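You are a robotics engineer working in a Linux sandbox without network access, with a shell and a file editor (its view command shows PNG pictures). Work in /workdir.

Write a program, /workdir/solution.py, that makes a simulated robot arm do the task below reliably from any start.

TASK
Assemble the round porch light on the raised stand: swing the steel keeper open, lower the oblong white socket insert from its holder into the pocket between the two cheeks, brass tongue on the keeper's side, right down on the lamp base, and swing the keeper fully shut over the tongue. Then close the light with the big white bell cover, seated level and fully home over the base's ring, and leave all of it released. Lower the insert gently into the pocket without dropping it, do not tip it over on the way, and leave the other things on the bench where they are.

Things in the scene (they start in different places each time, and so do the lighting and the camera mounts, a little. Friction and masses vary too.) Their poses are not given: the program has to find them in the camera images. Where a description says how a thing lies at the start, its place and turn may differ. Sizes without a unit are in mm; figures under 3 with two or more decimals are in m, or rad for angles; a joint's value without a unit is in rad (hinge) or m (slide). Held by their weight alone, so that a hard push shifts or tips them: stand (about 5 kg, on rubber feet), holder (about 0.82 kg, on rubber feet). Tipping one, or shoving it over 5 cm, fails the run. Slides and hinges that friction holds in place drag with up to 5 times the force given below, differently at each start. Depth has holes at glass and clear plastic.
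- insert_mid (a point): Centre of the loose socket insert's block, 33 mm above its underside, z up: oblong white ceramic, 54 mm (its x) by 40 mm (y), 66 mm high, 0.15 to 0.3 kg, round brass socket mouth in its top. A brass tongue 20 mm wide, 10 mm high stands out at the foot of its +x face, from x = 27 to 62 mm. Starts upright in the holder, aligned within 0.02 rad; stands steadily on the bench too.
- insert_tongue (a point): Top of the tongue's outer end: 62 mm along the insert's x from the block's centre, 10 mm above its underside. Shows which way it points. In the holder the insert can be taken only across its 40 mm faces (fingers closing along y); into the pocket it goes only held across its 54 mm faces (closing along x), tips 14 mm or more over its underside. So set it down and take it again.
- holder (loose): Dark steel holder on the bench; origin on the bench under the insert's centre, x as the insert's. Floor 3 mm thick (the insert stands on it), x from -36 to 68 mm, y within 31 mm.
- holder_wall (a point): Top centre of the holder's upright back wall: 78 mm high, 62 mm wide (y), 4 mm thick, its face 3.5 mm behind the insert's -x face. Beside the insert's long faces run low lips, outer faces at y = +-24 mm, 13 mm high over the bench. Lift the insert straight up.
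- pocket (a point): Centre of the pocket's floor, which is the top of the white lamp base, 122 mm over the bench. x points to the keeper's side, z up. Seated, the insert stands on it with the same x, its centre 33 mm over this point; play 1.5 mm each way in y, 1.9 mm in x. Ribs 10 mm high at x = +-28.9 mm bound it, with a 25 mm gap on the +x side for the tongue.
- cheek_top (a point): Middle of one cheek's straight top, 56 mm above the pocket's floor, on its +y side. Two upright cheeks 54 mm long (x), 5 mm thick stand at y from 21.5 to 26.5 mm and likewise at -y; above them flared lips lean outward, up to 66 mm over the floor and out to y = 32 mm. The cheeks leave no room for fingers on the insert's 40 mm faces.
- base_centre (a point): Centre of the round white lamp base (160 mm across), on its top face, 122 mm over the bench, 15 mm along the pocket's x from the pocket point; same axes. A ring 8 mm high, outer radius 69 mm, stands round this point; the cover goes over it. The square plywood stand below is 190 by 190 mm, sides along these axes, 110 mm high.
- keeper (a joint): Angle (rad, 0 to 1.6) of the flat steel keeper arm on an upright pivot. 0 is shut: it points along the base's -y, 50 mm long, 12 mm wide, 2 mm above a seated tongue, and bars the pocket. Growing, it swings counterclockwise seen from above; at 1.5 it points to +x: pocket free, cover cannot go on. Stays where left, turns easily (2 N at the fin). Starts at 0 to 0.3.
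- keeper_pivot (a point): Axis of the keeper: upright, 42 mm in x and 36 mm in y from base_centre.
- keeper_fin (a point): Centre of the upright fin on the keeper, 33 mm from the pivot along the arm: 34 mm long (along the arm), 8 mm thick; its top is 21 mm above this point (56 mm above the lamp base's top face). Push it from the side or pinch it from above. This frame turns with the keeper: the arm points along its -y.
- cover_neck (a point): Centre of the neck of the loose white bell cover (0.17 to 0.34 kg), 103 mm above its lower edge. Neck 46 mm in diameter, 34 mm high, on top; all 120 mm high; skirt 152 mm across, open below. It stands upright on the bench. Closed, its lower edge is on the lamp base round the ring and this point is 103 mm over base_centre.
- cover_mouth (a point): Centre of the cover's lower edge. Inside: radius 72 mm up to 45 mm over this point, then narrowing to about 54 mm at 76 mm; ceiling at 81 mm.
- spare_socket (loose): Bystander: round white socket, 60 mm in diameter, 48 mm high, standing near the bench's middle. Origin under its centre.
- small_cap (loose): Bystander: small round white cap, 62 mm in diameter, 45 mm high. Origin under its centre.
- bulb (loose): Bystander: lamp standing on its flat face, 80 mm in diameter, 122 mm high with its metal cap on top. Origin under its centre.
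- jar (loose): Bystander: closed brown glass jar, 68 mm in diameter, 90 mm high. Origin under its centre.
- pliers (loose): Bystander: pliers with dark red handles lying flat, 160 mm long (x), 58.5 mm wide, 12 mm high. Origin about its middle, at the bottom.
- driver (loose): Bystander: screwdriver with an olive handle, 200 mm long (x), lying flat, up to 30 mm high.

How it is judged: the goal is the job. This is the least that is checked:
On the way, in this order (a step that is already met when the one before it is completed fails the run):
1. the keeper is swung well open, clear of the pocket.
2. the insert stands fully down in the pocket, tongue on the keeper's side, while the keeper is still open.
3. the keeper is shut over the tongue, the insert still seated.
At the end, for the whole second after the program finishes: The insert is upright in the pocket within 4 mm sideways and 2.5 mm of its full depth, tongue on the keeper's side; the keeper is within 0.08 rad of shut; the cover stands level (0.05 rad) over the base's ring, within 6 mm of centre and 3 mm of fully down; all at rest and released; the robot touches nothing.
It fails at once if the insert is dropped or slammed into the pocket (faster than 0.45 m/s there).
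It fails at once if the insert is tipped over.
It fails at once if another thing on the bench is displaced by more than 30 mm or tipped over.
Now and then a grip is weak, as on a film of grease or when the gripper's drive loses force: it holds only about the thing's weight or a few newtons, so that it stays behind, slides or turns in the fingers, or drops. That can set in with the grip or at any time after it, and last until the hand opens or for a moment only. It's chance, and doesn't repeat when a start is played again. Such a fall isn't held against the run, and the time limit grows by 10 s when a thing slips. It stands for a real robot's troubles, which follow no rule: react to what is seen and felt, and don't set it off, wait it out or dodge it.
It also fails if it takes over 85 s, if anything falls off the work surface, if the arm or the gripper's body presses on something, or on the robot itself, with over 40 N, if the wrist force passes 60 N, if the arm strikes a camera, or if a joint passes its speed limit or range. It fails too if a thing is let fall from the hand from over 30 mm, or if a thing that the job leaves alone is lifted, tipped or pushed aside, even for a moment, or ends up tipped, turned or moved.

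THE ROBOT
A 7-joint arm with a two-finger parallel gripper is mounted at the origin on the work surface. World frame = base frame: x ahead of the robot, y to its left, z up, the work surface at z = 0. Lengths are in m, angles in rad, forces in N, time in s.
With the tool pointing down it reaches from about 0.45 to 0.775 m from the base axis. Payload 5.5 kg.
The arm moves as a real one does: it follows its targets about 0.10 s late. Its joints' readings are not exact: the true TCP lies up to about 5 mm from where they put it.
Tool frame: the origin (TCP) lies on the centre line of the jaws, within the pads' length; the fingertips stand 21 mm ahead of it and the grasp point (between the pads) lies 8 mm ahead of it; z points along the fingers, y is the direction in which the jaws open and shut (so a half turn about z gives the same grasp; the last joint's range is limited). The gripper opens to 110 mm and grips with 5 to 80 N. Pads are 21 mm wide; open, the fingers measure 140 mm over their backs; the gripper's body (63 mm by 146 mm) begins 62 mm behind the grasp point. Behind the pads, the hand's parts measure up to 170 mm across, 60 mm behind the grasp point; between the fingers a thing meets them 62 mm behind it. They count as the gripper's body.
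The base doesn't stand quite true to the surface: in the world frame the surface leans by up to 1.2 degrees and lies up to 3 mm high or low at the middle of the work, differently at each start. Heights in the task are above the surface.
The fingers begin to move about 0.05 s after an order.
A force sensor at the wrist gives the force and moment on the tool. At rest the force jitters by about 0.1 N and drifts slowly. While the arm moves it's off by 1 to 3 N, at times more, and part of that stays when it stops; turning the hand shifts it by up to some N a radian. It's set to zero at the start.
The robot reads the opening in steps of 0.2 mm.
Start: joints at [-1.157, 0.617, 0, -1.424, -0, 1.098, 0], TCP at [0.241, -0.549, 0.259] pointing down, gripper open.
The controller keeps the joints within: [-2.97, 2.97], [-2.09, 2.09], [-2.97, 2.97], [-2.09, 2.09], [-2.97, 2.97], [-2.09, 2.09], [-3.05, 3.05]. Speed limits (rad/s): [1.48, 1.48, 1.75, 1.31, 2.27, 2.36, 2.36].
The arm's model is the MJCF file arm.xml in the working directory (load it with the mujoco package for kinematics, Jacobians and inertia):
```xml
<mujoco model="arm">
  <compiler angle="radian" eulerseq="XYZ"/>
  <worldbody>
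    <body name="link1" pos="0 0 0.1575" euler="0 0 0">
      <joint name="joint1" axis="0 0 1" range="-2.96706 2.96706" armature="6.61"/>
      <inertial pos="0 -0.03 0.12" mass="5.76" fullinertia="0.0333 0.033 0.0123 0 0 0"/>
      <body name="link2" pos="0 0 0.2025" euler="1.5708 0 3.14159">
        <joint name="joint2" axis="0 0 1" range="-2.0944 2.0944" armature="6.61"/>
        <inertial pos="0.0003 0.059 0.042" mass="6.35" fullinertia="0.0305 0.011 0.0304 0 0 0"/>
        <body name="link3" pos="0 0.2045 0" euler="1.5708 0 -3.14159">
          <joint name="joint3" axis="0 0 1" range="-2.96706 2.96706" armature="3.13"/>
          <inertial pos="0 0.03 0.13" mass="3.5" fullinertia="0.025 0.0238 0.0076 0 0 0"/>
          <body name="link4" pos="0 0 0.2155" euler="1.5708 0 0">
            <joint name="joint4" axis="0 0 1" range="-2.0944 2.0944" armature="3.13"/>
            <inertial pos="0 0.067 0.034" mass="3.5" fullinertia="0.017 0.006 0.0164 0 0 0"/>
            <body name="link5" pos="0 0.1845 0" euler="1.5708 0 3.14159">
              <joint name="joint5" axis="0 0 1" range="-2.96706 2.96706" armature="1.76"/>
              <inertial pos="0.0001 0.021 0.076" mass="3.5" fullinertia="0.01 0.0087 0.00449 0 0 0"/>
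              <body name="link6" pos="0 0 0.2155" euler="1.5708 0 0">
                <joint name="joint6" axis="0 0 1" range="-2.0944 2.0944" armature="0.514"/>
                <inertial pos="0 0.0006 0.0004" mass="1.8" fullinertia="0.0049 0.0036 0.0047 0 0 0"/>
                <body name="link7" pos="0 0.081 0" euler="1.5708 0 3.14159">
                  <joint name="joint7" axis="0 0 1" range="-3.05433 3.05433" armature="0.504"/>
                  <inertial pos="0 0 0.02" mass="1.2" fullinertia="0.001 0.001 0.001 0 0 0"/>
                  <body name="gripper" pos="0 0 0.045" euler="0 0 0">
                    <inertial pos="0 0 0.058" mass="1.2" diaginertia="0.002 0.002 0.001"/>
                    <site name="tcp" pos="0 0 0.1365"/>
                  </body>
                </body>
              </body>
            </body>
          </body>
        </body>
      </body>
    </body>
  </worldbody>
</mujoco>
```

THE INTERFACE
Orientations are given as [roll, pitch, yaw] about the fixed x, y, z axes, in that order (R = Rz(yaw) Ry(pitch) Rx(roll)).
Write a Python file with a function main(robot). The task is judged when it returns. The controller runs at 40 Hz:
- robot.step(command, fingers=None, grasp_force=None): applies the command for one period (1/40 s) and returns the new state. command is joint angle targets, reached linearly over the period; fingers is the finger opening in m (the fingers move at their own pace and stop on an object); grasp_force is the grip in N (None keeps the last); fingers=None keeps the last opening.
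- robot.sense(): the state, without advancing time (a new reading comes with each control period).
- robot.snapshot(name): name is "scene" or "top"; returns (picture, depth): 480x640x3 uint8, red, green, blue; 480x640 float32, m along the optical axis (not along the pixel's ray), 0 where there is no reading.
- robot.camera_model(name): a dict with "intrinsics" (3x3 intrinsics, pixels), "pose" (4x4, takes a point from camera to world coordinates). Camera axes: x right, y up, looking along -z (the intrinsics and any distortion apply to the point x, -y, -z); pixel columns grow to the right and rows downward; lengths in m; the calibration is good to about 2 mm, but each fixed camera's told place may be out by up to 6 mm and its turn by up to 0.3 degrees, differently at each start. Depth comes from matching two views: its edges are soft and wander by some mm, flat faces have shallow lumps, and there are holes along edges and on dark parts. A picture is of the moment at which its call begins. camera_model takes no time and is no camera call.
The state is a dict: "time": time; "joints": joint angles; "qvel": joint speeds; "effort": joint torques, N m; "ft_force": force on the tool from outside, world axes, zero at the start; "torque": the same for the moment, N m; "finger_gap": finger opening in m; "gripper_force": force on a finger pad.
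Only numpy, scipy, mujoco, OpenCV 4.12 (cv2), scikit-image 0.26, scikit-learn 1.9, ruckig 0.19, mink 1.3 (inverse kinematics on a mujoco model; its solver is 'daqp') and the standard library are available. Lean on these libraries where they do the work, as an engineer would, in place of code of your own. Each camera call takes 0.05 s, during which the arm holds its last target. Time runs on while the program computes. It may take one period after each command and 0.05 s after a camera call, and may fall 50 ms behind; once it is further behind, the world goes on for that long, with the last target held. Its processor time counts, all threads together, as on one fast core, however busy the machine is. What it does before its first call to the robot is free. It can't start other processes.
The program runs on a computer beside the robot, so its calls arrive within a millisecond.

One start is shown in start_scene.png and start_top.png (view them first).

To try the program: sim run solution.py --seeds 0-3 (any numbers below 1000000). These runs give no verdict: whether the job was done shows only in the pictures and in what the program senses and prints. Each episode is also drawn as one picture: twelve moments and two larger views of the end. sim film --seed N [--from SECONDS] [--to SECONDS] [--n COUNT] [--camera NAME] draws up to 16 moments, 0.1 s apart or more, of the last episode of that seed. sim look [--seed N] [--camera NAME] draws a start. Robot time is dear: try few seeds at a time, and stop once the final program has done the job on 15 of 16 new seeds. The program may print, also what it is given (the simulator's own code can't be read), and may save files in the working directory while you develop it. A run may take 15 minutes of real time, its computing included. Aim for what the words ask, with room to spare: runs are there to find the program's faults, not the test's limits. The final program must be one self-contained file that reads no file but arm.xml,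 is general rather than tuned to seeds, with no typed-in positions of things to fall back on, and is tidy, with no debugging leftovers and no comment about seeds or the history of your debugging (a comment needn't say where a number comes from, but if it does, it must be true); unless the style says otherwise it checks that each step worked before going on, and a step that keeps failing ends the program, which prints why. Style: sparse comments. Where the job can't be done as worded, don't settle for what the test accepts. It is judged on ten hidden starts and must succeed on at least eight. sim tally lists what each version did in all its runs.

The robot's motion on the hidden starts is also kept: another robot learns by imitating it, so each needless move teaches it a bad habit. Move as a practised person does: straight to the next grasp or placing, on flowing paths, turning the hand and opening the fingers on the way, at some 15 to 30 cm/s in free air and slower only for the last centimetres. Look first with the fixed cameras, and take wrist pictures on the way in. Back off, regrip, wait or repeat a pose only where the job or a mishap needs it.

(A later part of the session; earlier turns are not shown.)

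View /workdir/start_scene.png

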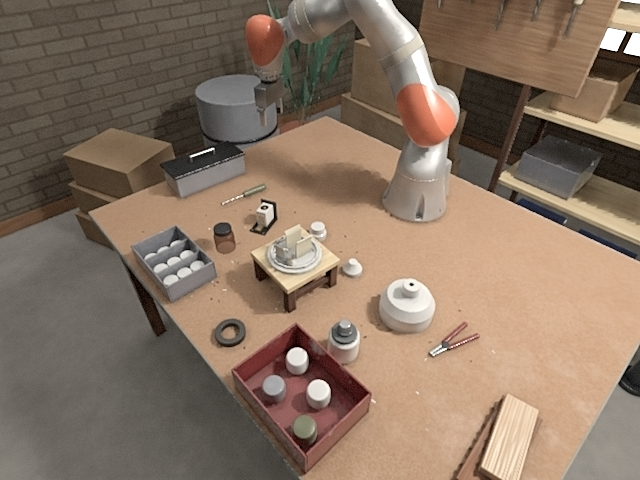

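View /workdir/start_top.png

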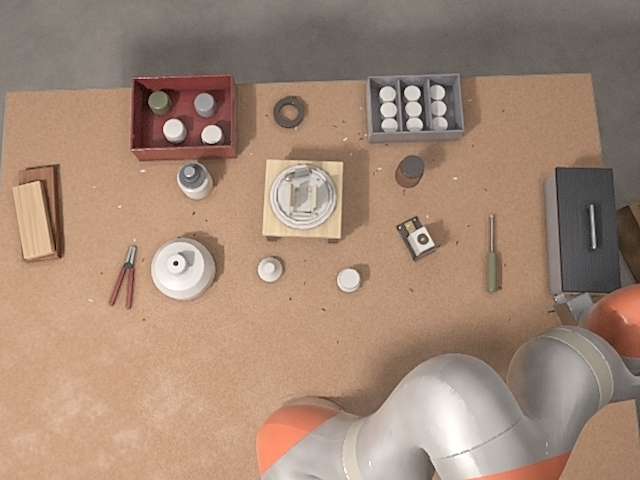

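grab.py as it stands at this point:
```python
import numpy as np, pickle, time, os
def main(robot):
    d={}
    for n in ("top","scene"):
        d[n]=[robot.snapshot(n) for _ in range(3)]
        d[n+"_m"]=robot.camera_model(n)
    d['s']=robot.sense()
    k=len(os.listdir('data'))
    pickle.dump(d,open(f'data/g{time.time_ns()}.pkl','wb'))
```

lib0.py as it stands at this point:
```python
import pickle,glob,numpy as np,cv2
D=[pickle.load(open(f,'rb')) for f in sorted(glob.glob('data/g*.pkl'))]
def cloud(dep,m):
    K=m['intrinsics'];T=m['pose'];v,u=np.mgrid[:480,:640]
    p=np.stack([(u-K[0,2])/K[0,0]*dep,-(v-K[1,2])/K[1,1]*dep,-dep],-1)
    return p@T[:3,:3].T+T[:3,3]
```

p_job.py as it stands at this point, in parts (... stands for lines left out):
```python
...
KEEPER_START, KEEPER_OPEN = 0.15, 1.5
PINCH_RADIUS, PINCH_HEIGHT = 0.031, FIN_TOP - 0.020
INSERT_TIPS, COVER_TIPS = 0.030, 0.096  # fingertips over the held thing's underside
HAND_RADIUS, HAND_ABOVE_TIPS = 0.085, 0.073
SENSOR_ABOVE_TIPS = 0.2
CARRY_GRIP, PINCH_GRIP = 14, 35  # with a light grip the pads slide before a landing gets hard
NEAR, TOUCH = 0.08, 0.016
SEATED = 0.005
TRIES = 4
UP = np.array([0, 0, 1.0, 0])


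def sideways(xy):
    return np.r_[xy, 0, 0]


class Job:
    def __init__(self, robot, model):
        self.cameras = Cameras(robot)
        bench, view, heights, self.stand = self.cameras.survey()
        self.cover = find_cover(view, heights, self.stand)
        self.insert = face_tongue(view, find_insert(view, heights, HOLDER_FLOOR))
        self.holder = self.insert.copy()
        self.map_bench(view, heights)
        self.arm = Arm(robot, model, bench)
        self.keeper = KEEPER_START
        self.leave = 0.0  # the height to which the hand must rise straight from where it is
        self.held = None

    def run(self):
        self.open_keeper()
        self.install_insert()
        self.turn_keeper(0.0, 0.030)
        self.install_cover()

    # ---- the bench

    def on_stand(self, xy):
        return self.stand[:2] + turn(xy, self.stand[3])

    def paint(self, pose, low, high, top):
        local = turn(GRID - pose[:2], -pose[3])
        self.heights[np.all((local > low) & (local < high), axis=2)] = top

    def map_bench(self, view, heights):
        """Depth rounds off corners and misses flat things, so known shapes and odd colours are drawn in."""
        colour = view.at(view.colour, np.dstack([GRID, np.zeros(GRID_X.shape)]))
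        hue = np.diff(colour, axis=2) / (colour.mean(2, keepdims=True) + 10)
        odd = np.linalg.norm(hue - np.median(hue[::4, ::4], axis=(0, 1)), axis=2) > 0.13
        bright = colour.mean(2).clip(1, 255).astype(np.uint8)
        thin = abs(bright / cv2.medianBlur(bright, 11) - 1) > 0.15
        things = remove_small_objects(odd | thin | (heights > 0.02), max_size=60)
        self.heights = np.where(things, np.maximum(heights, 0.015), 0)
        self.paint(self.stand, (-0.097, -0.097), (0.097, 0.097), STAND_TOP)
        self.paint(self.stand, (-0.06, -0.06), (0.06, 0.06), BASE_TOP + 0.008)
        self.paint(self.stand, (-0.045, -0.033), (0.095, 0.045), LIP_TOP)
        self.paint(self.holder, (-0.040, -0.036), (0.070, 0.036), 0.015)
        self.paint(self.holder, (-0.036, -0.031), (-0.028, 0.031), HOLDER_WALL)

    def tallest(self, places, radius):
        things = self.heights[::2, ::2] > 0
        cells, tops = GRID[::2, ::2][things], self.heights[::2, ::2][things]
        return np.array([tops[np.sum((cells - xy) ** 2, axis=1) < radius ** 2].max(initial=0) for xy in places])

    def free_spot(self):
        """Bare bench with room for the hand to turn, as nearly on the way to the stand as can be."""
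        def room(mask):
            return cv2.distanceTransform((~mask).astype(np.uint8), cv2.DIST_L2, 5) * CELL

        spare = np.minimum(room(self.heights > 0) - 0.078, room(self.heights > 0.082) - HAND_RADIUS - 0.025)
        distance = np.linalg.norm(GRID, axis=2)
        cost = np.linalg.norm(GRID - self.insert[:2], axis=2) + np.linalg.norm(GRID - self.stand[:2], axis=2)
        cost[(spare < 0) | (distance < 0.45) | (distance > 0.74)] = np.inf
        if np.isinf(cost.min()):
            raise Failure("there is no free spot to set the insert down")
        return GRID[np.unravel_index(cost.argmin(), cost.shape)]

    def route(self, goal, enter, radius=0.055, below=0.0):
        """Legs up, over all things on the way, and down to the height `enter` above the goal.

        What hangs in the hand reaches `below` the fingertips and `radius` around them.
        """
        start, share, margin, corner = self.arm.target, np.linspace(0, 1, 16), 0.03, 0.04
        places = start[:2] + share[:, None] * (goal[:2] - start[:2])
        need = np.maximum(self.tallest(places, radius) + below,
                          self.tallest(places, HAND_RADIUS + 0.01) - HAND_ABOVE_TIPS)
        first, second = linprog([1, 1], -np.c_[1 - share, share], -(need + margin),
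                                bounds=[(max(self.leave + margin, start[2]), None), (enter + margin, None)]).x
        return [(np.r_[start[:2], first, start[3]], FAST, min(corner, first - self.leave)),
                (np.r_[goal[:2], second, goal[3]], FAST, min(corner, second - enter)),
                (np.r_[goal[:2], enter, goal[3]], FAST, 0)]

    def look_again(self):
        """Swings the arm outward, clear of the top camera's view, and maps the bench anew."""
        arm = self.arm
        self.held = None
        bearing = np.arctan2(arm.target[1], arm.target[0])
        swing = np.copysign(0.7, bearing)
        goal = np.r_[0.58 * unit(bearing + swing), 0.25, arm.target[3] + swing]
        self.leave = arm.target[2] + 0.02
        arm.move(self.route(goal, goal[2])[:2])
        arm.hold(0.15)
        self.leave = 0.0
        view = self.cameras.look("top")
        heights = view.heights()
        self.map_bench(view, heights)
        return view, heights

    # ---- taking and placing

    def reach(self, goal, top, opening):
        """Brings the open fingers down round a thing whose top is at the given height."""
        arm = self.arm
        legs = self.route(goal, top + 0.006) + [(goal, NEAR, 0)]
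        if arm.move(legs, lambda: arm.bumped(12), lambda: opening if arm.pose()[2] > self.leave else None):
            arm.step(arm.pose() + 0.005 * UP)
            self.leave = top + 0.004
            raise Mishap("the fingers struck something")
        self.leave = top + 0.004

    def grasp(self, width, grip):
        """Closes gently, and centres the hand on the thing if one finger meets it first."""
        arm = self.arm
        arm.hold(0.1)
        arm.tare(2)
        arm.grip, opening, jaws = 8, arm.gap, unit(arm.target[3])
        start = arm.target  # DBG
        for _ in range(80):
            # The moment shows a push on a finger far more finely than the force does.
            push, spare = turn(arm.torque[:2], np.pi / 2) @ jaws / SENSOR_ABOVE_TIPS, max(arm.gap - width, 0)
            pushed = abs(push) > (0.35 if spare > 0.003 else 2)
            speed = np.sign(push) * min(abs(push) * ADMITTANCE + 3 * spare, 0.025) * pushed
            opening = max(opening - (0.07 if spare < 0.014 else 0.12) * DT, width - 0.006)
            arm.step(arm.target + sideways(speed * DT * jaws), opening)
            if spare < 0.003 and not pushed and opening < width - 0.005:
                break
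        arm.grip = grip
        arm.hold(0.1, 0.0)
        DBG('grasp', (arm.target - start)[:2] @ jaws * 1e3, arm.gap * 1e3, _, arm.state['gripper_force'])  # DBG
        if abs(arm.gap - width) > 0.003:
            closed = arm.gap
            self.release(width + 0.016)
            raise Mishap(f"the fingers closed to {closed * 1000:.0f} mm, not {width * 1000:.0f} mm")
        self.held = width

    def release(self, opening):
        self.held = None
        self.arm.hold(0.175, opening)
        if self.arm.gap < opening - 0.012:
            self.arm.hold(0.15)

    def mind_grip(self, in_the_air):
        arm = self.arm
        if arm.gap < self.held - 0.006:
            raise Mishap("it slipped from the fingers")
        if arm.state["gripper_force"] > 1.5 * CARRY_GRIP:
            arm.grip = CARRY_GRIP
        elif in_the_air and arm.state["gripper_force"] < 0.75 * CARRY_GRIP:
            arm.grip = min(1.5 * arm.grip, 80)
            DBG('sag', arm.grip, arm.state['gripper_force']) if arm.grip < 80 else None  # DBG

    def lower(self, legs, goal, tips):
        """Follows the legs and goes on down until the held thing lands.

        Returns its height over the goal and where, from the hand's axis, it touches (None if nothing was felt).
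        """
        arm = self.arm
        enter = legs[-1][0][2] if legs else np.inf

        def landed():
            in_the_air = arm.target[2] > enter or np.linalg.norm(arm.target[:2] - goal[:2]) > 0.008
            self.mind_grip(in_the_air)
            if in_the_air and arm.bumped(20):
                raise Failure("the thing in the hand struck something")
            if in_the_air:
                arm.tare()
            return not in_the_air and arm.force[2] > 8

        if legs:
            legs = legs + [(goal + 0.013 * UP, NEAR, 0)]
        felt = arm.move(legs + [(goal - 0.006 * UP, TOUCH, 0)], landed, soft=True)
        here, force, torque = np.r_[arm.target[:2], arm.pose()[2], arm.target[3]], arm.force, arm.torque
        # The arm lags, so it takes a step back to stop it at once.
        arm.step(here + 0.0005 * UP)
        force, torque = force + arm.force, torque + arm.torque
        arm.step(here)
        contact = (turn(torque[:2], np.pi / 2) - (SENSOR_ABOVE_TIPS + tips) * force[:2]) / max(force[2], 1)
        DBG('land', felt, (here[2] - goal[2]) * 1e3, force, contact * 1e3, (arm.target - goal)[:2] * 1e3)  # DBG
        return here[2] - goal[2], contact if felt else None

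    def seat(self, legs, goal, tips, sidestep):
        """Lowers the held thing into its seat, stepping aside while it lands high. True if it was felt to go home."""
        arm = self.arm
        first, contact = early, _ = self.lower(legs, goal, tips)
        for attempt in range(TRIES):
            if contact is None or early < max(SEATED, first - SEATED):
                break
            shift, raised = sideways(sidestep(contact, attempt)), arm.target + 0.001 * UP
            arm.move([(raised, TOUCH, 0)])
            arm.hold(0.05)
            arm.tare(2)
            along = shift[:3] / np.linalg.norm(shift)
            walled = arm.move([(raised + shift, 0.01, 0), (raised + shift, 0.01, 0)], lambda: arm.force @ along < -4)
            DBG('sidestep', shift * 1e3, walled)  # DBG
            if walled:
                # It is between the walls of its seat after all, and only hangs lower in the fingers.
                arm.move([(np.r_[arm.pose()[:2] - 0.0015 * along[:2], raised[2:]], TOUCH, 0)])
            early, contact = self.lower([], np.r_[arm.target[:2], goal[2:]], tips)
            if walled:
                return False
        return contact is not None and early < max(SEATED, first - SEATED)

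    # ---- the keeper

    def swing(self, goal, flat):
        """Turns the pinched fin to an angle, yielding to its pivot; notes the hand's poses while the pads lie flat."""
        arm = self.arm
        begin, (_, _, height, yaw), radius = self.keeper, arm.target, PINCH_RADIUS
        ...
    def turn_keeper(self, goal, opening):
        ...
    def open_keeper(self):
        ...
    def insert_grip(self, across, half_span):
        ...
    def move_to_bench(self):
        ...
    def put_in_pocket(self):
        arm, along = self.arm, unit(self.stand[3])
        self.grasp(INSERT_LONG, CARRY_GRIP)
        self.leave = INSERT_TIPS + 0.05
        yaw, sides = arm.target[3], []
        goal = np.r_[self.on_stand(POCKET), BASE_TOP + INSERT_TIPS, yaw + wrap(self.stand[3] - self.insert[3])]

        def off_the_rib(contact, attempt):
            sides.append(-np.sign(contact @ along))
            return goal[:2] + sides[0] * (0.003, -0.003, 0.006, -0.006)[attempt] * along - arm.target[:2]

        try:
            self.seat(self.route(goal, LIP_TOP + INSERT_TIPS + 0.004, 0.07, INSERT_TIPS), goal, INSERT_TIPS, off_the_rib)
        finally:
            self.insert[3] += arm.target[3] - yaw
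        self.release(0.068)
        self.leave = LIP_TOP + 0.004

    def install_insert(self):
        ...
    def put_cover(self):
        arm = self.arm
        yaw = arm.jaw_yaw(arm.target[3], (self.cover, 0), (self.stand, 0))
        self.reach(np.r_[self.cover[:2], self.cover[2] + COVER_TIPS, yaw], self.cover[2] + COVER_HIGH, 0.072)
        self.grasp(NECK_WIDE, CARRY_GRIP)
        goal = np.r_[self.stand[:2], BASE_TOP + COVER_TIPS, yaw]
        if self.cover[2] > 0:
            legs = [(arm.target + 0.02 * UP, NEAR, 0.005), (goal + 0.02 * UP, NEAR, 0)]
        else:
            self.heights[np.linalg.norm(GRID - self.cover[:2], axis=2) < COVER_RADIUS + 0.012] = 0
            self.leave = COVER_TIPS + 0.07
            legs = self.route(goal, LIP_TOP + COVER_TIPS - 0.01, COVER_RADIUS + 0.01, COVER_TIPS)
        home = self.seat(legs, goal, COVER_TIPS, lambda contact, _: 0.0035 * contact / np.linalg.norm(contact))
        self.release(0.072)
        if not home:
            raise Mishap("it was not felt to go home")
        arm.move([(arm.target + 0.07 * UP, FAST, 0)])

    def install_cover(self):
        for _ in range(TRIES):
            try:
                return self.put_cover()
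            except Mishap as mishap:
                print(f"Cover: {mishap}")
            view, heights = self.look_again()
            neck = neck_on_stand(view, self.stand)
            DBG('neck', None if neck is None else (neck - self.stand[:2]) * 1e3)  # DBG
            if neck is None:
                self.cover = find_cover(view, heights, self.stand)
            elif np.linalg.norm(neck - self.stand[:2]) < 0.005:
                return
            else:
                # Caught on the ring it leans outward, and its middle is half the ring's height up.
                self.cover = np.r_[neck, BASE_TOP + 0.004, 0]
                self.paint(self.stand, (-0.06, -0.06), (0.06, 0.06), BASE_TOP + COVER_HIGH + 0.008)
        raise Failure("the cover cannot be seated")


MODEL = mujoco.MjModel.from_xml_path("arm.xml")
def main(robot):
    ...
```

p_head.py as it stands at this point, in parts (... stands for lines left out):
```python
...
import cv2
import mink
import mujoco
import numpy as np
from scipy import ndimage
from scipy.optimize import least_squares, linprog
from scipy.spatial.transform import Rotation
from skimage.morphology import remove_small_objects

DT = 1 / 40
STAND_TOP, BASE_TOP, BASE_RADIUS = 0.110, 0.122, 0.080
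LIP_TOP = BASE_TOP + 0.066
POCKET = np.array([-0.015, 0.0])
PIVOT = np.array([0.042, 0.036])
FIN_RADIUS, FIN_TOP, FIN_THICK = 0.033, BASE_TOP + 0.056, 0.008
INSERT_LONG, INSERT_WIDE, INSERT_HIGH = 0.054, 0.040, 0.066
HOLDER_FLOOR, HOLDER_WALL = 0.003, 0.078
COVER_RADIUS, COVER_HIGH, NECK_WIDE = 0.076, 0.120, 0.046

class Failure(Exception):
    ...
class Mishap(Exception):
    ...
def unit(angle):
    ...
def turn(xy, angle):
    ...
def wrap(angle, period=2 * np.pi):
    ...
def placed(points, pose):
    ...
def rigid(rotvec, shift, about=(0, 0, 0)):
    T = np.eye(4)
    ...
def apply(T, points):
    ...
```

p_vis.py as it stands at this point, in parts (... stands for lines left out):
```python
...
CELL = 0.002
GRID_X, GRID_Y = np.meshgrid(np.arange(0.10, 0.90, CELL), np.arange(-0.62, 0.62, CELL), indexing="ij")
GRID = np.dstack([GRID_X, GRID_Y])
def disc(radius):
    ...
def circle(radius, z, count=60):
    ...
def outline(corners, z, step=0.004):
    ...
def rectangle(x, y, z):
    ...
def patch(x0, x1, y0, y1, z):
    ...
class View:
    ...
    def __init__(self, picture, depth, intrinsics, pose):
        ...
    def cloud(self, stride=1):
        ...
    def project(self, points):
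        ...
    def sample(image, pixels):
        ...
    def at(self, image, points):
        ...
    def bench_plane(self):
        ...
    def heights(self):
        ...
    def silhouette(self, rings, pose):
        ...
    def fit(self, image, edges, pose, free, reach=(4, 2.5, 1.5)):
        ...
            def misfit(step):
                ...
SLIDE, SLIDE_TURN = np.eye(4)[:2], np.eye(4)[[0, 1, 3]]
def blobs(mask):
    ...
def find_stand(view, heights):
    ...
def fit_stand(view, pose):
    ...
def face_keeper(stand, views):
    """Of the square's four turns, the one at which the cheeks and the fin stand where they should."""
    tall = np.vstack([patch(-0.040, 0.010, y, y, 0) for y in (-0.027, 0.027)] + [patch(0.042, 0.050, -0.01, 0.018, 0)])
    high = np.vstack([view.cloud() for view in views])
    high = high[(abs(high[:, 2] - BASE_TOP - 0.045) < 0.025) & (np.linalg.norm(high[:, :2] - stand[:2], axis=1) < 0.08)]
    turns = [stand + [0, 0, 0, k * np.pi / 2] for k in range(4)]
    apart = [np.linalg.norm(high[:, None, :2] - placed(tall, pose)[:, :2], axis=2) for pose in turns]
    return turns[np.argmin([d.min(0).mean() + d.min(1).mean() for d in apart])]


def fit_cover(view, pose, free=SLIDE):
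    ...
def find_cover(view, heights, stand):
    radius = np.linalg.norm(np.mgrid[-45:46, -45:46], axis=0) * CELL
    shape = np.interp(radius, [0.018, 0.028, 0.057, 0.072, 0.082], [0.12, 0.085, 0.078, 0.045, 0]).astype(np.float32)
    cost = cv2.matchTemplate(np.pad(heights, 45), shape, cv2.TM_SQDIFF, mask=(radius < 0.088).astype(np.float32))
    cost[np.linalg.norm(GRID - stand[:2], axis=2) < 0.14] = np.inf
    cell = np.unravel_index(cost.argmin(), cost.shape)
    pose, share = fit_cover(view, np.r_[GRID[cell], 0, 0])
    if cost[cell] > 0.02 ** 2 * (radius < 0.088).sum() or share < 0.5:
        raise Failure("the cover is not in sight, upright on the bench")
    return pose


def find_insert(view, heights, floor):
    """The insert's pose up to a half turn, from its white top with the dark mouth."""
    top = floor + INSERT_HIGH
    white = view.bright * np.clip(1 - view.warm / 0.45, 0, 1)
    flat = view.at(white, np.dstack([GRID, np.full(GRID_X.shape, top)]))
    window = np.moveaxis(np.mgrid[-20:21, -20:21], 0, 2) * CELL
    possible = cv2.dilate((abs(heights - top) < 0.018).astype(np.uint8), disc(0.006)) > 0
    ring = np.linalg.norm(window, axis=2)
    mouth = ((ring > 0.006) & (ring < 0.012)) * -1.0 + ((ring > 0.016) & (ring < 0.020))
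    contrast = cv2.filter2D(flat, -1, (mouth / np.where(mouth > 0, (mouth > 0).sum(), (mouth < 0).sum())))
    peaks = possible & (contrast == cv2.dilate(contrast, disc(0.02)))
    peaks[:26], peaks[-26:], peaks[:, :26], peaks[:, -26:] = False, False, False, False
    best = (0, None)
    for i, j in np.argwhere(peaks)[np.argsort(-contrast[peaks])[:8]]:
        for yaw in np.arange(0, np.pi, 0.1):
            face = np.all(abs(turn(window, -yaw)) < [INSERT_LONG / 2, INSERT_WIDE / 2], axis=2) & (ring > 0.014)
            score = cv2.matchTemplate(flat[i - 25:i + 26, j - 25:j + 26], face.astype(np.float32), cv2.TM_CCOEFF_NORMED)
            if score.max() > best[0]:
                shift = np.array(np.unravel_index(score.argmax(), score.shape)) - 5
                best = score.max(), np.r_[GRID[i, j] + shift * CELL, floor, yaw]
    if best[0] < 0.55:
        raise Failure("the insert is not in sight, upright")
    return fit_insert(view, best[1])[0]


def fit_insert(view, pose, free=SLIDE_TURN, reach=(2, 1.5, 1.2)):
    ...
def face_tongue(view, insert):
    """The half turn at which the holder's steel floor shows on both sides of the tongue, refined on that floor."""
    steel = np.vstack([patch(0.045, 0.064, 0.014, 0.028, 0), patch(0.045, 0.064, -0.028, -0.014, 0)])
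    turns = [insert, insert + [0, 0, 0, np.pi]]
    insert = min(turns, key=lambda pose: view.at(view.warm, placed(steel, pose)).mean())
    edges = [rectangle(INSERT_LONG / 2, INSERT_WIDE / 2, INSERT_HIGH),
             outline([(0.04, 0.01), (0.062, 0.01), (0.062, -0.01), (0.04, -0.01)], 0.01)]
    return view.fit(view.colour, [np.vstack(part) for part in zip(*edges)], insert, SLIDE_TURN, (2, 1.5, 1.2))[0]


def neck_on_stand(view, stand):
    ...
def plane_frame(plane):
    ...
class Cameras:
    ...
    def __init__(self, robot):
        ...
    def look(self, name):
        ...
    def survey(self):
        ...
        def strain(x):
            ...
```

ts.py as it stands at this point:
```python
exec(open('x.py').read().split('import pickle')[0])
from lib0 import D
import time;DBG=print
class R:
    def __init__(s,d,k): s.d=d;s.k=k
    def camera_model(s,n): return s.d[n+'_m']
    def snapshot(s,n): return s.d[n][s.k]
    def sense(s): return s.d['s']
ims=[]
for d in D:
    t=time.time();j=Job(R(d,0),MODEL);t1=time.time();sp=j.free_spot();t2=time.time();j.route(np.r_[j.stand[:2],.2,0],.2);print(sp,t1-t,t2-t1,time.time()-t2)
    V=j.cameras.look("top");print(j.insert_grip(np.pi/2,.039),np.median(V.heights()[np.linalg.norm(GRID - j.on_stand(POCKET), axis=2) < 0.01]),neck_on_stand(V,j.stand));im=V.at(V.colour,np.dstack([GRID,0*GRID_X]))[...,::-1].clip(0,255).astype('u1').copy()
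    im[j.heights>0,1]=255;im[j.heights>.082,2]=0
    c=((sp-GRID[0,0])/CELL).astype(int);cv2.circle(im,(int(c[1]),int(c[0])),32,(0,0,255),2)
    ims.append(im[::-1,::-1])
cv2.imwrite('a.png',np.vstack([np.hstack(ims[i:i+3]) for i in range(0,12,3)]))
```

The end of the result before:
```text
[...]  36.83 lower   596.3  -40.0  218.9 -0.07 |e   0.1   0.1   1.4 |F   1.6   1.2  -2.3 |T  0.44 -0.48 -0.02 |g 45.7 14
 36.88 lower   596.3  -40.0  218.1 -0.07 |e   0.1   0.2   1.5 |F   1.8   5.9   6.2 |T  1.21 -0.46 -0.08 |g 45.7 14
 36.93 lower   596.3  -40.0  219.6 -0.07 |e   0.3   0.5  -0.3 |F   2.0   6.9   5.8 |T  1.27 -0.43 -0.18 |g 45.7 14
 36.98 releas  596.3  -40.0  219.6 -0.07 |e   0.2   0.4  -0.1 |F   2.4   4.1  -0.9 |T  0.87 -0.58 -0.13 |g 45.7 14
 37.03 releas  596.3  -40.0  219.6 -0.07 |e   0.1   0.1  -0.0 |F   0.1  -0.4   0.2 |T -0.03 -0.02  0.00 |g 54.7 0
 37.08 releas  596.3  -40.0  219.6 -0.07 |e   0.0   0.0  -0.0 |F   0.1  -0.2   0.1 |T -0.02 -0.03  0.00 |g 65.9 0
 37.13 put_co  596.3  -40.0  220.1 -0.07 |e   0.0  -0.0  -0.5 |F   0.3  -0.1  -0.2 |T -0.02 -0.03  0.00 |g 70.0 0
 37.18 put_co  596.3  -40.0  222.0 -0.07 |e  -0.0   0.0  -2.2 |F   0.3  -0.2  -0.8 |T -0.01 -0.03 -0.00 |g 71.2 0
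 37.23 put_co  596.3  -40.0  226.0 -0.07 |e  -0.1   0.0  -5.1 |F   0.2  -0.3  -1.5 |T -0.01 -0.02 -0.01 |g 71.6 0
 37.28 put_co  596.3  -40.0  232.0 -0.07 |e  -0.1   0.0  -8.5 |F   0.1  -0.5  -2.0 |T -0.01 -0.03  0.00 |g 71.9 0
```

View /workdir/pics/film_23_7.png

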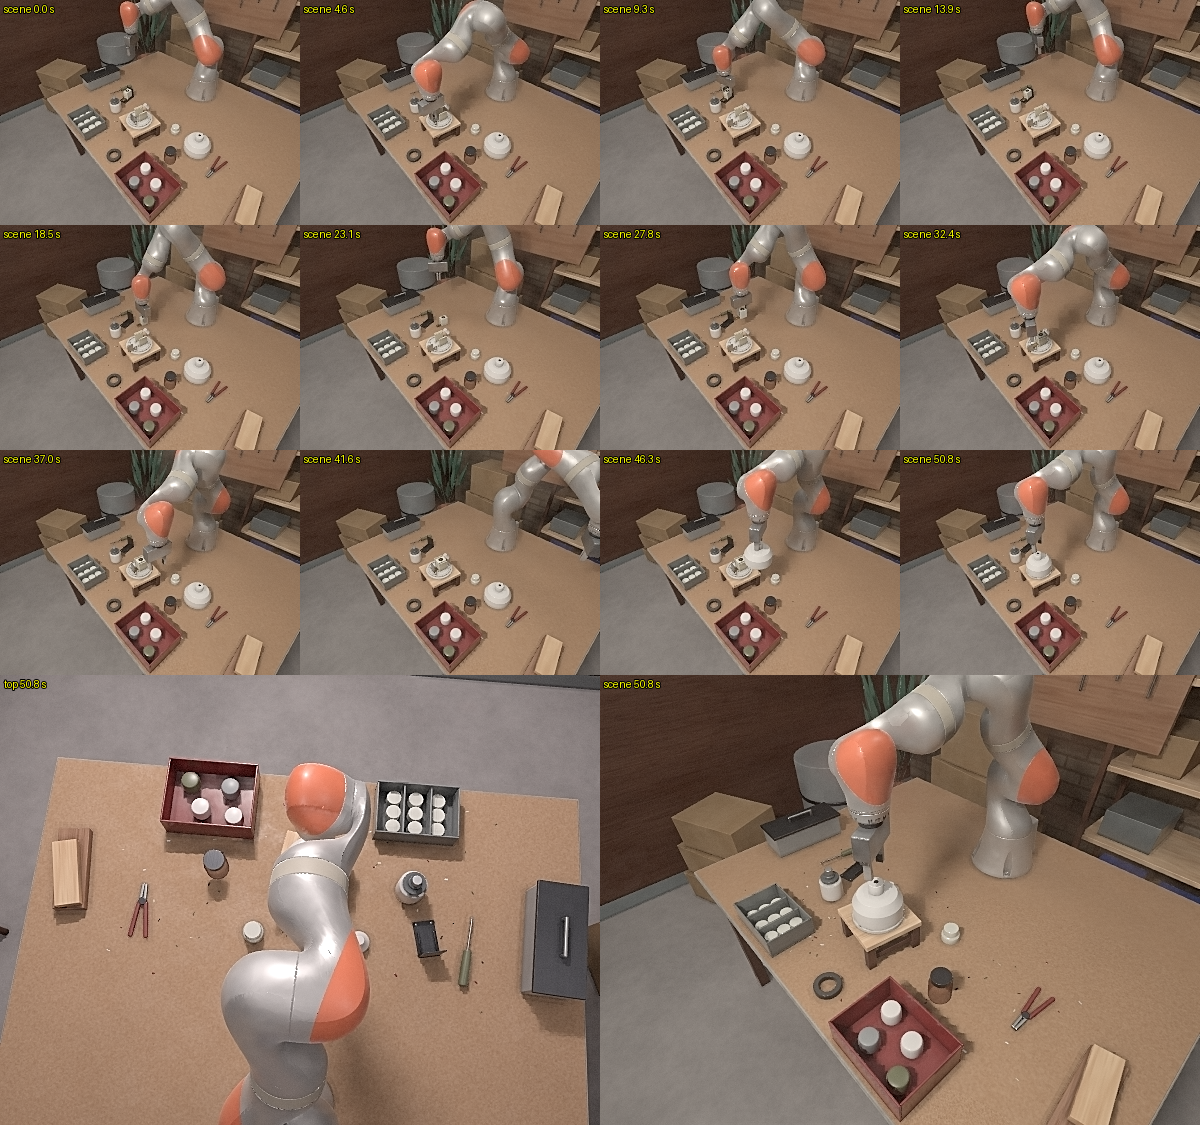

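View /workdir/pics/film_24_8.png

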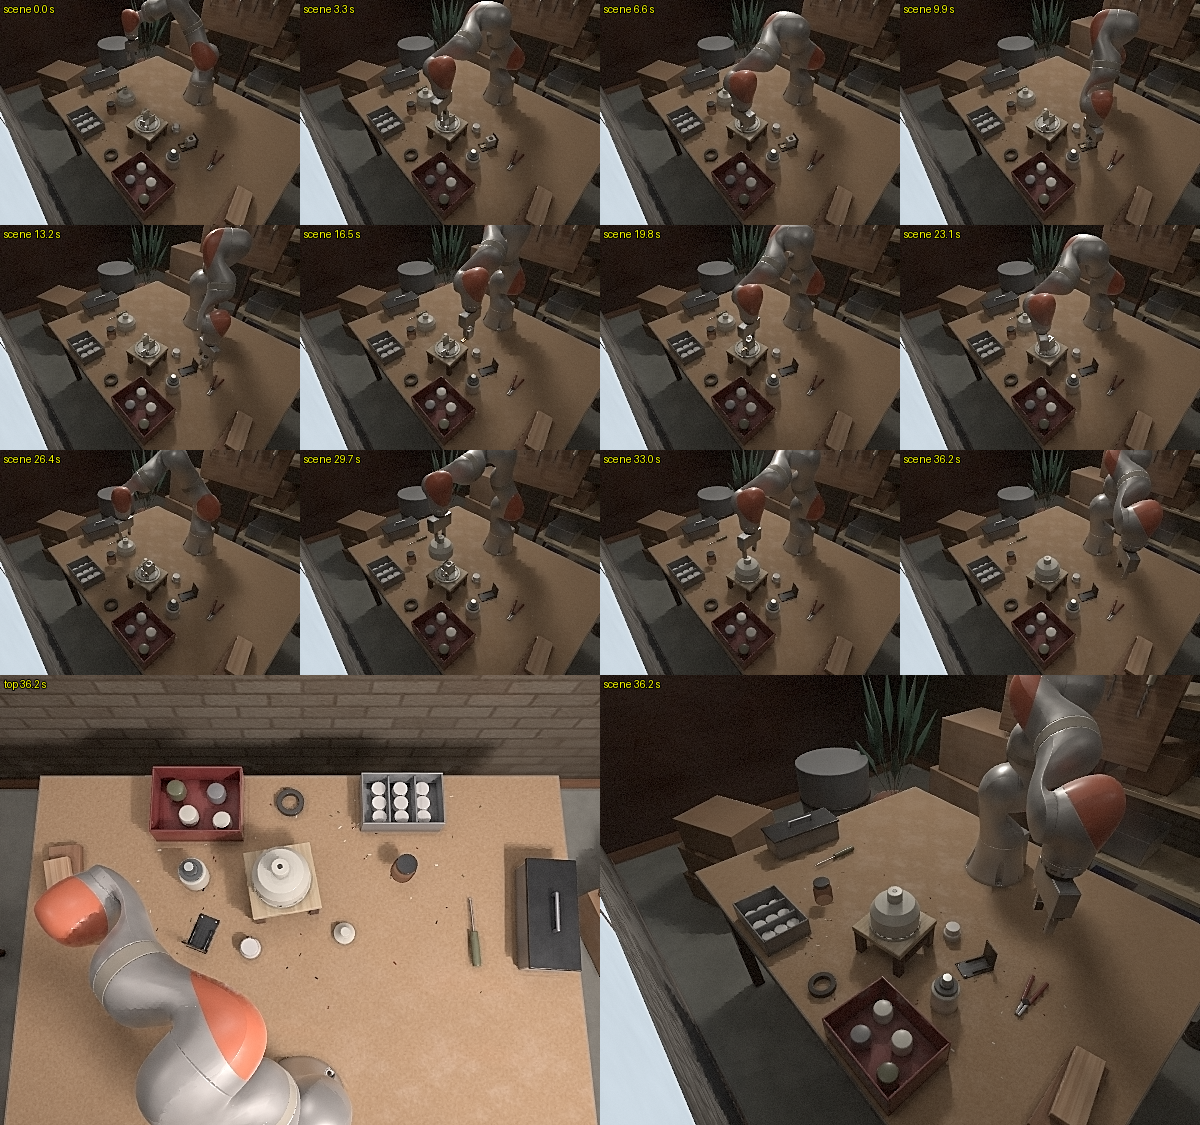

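```bash
cd /workdir; python - <<'E'
s=open('p_job.py').read()
a=s.index('    def seat(');b=s.index('    # ---- the keeper')
s=s[:a]+'''    def seat(self, legs, goal, tips, wall, sidestep):
        """Lowers the held thing into a seat with walls so high, stepping aside while it lands on them.

        True if it was felt to go home.
        """
        arm = self.arm
        early, contact = self.lower(legs, goal, tips)
        home = max(0.45 * wall, early - 0.8 * wall)
        for attempt in range(TRIES):
            if contact is None or early < home:
                break
            shift, raised = sideways(sidestep(contact, attempt)), arm.target + 0.001 * UP
            along = shift / np.linalg.norm(shift)
            arm.move([(raised, TOUCH, 0)])
            arm.hold(0.05)
            arm.tare(2)
            walled = arm.move([(raised + shift, 0.01, 0)], lambda: arm.force @ along[:3] < -4)
            DBG('sidestep', shift * 1e3, walled)  # DBG
            if walled:
                # It is between the walls after all, and only hangs lower in the fingers.
                arm.move([(np.r_[arm.pose()[:2], raised[2:]] - 0.0015 * along, TOUCH, 0)])
            early, contact = self.lower([], np.r_[arm.target[:2], goal[2:]], tips)
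            if walled:
                break
        return contact is not None and early < home

'''+s[b:]
s=s.replace("SEATED = 0.005\n","")
s=s.replace('''            self.seat(self.route(goal, LIP_TOP + INSERT_TIPS + 0.004, 0.07, INSERT_TIPS), goal, INSERT_TIPS, off_the_rib)''','''            legs = self.route(goal, LIP_TOP + INSERT_TIPS + 0.004, 0.07, INSERT_TIPS)
            self.seat(legs, goal, INSERT_TIPS, RIB_HIGH, off_the_rib)''')
s=s.replace("goal, COVER_TIPS, lambda contact","goal, COVER_TIPS, RING_HIGH, lambda contact")
s=s.replace("BASE_TOP + 0.008)","BASE_TOP + RING_HIGH)").replace("COVER_HIGH + 0.008)","COVER_HIGH + RING_HIGH)").replace("BASE_TOP + 0.004, 0]","BASE_TOP + RING_HIGH / 2, 0]").replace("Caught on the ring it leans outward, and its middle is half the ring's height up.","It is caught on the ring on one side.")
s=s.replace("medianBlur(bright, 11) - 1) > 0.15","medianBlur(bright, 11) - 1) > 0.11")
open('p_job.py','w').write(s)
s=open('p_head.py').read()
s=s.replace("LIP_TOP = BASE_TOP + 0.066\n","LIP_TOP, RIB_HIGH, RING_HIGH = BASE_TOP + 0.066, 0.010, 0.008\n")
open('p_head.py','w').write(s)
s=open('p_vis.py').read()
s=s.replace("    if best[0] < 0.55:","    DBG('insert score', best[0])  # DBG\n    if best[0] < 0.55:")
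s=s.replace("    if cost[cell] > 0.02","    DBG('cover', np.sqrt(cost[cell] / (radius < 0.088).sum()) * 1e3, share)  # DBG\n    if cost[cell] > 0.02")
s=s.replace("    return turns[np.argmin([d.min(0)","    DBG('keeper', np.sort([d.min(0).mean() + d.min(1).mean() for d in apart]) * 1e3)  # DBG\n    return turns[np.argmin([d.min(0)")
s=s.replace("    turns = [insert, insert + [0, 0, 0, np.pi]]\n","    turns = [insert, insert + [0, 0, 0, np.pi]]\n    DBG('tongue', np.sort([view.at(view.warm, placed(steel, pose)).mean() for pose in turns]))  # DBG\n")
open('p_vis.py','w').write(s)
E
sh mk.sh; sim run grab.py --seeds 100-123 | tail -1
cat > ts.py <<'E'
exec(open('x.py').read().split('import pickle')[0])
from lib0 import D
import pickle
np.set_printoptions(precision=2,suppress=True,linewidth=200)
def DBG(*a): print(*[round(float(x),2) if isinstance(x,(float,np.floating)) else x for x in a],end=' | ')
class R:
    def __init__(s,d,k): s.d=d;s.k=k
    def camera_model(s,n): return s.d[n+'_m']
    def snapshot(s,n): return s.d[n][s.k]
    def sense(s): return s.d['s']
ims=[];X=[]
for d in D:
    j=Job(R(d,0),MODEL);sp=j.free_spot();V=j.cameras.look("top");X.append(np.r_[j.cameras.dbg[0][3:],j.cameras.dbg[2][:2]]*1e3)
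    print('yaw %.2f %.2f tips %.0f'%(wrap(j.stand[3]),wrap(j.insert[3]),j.insert_grip(np.pi/2,.039)*1e3),end=' ')
    h=V.heights();h[np.linalg.norm(GRID-j.insert[:2],axis=2)<.07]=0
    try: find_insert(V,h,0);print('FALSE')
    except Failure: print()
    im=V.at(V.colour,np.dstack([GRID,0*GRID_X]))[...,::-1].clip(0,255).astype('u1').copy()
    im[j.heights>0,1]=255;im[j.heights>.082,2]=0
    P=lambda p:tuple(((p[:2]-GRID[0,0])/CELL).astype(int)[::-1].tolist())
    cv2.circle(im,P(sp),32,(0,0,255),2);cv2.circle(im,P(j.cover),38,(255,0,0),2)
    for o in(j.stand,j.insert): cv2.line(im,P(o),P(o[:2]+.08*unit(o[3])),(255,0,255),2)
    ims.append(cv2.resize(im[::-1,::-1],None,fx=.75,fy=.75,interpolation=cv2.INTER_AREA))
print(np.mean(X,0),np.std(X,0))
ims=ims[12:]
cv2.imwrite('a.png',np.vstack([np.hstack(ims[i:i+4]) for i in range(0,24,4)]))
E
OMP_NUM_THREADS=1 python ts.py
```

View /workdir/a.png

```text
24 run
keeper [ 8.63 17.09 21.72 22.84] | cover 11.22 0.76 | insert score 0.88 | tongue [0.24 0.37] | yaw -0.29 -0.11 tips 30 insert score 0.38 | 
keeper [ 8.2  17.93 20.61 21.34] | cover 9.49 0.85 | insert score 0.86 | tongue [0.16 0.42] | yaw 0.05 0.28 tips 30 insert score 0.33 | 
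keeper [ 8.03 15.23 20.62 22.63] | cover 10.96 0.97 | insert score 0.9 | tongue [0.23 0.41] | yaw -0.25 0.36 tips 30 insert score 0.29 | 
keeper [ 8.82 15.42 21.63 21.77] | cover 8.83 0.87 | insert score 0.87 | tongue [0.28 0.46] | yaw -0.25 -0.14 tips 30 insert score 0.62 | FALSE
keeper [ 5.99 14.14 22.94 23.71] | cover 10.56 0.89 | insert score 0.81 | tongue [0.2  0.45] | yaw 0.27 0.05 tips 30 insert score 0.32 | 
keeper [ 8.2  16.32 23.86 25.22] | cover 10.57 0.95 | insert score 0.89 | tongue [0.3  0.43] | yaw -0.07 0.34 tips 30 insert score 0.45 | 
keeper [ 7.73 16.01 22.   24.74] | cover 9.82 0.98 | insert score 0.84 | tongue [0.27 0.45] | yaw 0.17 -0.37 tips 30 insert score 0.45 | 
keeper [ 7.75 15.6  18.65 19.38] | cover 10.39 0.95 | insert score 0.84 | tongue [0.22 0.43] | yaw -0.16 0.22 tips 30 insert score 0.53 | 
keeper [ 7.54 14.16 19.   19.55] | cover 8.83 0.97 | insert score 0.89 | tongue [0.3  0.42] | yaw -0.13 -0.43 tips 33 insert score 0.45 | 
keeper [ 6.55 17.19 22.42 24.94] | cover 9.58 0.84 | insert score 0.89 | tongue [0.26 0.43] | yaw 0.16 -0.43 tips 30 insert score 0.44 | 
keeper [ 8.3  14.02 20.49 20.87] | cover 10.31 1.0 | insert score 0.9 | tongue [0.26 0.45] | yaw -0.28 0.25 tips 30 insert score 0.63 | FALSE
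keeper [ 7.5  14.56 22.69 23.24] | cover 8.38 0.97 | insert score 0.9 | tongue [0.34 0.41] | yaw -0.21 0.12 tips 30 insert score 0.36 | 
keeper [ 6.96 16.28 23.02 23.99] | cover 9.91 0.9 | insert score 0.83 | tongue [0.18 0.41] | yaw -0.12 0.56 tips 30 insert score 0.48 | 
keeper [ 6.95 17.15 20.5  23.51] | cover 9.58 0.95 | insert score 0.88 | tongue [0.27 0.48] | yaw 0.22 0.19 tips 30 insert score 0.3 | 
keeper [ 8.64 14.83 22.71 22.77] | cover 10.26 0.92 | insert score 0.83 | tongue [0.28 0.43] | yaw -0.27 0.22 tips 30 insert score 0.32 | 
keeper [ 8.08 14.43 21.1  21.46] | cover 8.94 0.98 | insert score 0.88 | tongue [0.25 0.46] | yaw 0.05 0.57 tips 30 insert score 0.48 | 
keeper [10.05 16.04 20.15 22.02] | cover 9.42 0.92 | insert score 0.82 | tongue [0.23 0.42] | yaw -0.02 -0.14 tips 30 insert score 0.28 | 
keeper [ 7.84 17.03 19.22 21.22] | cover 13.45 0.82 | insert score 0.81 | tongue [0.15 0.45] | yaw 0.00 0.07 tips 30 insert score 0.24 | 
keeper [ 8.4  16.65 21.09 22.21] | cover 9.52 0.95 | insert score 0.8 | tongue [0.22 0.43] | yaw -0.22 0.17 tips 30 insert score 0.26 | 
keeper [ 7.24 15.76 20.17 23.42] | cover 7.69 1.0 | insert score 0.87 | tongue [0.22 0.38] | yaw 0.14 -0.29 tips 30 insert score 0.42 | 
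keeper [ 7.52 15.74 21.62 24.68] | cover 10.73 1.0 | insert score 0.88 | tongue [0.23 0.45] | yaw -0.10 0.01 tips 30 insert score 0.41 | 
keeper [ 7.55 14.98 21.39 23.29] | cover 10.53 0.85 | insert score 0.88 | tongue [0.17 0.45] | yaw -0.09 -0.07 tips 30 insert score 0.29 | 
keeper [ 7.77 17.87 21.19 22.34] | cover 10.73 0.94 | insert score 0.81 | tongue [0.29 0.47] | yaw 0.00 -0.29 tips 30 insert score 0.5 | 
keeper [ 7.13 17.78 22.35 22.37] | cover 11.64 0.73 | insert score 0.86 | tongue [0.23 0.47] | yaw 0.09 -0.32 tips 30 insert score 0.65 | FALSE
keeper [ 8.19 15.61 20.75 21.74] | cover 11.0 0.81 | insert score 0.88 | tongue [0.22 0.46] | yaw -0.29 -0.15 tips 30 insert score 0.51 | 
keeper [ 8.01 15.54 21.63 23.75] | cover 10.02 0.95 | insert score 0.89 | tongue [0.24 0.42] | yaw 0.07 -0.43 tips 30 insert score 0.3 | 
keeper [ 6.93 15.95 21.88 23.76] | cover 9.79 0.98 | insert score 0.78 | tongue [0.21 0.43] | yaw 0.12 0.21 tips 30 insert score 0.46 | 
keeper [ 7.94 16.21 20.6  21.  ] | cover 9.38 0.94 | insert score 0.89 | tongue [0.27 0.46] | yaw 0.19 -0.15 tips 42 insert score 0.21 | 
keeper [ 7.56 15.2  20.12 20.32] | cover 12.09 0.98 | insert score 0.91 | tongue [0.28 0.46] | yaw 0.27 -0.26 tips 30 insert score 0.63 | FALSE
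keeper [ 9.86 16.17 22.04 22.21] | cover 10.04 0.77 | insert score 0.85 | tongue [0.16 0.44] | yaw -0.09 -0.24 tips 30 insert score 0.28 | 
keeper [ 8.78 16.92 22.02 24.64] | cover 8.07 0.97 | insert score 0.89 | tongue [0.23 0.4 ] | yaw -0.22 -0.00 tips 30 insert score 0.31 | 
keeper [ 9.69 17.55 23.26 24.98] | cover 9.03 0.98 | insert score 0.88 | tongue [0.16 0.4 ] | yaw -0.17 0.05 tips 30 insert score 0.33 | 
keeper [ 7.25 15.72 22.36 22.88] | cover 9.2 0.95 | insert score 0.88 | tongue [0.25 0.42] | yaw 0.09 0.51 tips 30 insert score 0.24 | 
keeper [ 8.54 16.2  18.84 19.31] | cover 16.16 0.65 | insert score 0.88 | tongue [0.28 0.47] | yaw 0.05 -0.31 tips 31 insert score 0.2 | 
keeper [10.79 17.85 18.96 21.25] | cover 10.3 0.94 | insert score 0.86 | tongue [0.3  0.45] | yaw -0.18 0.46 tips 30 insert score 0.5 | 
keeper [ 7.73 14.43 22.39 23.17] | cover 10.2 0.9 | insert score 0.87 | tongue [0.18 0.43] | yaw -0.19 0.34 tips 30 insert score 0.3 | 
[ 2.31  1.33 -1.01 -3.81 -1.96] [3.92 6.09 4.67 6.24 9.46]
```

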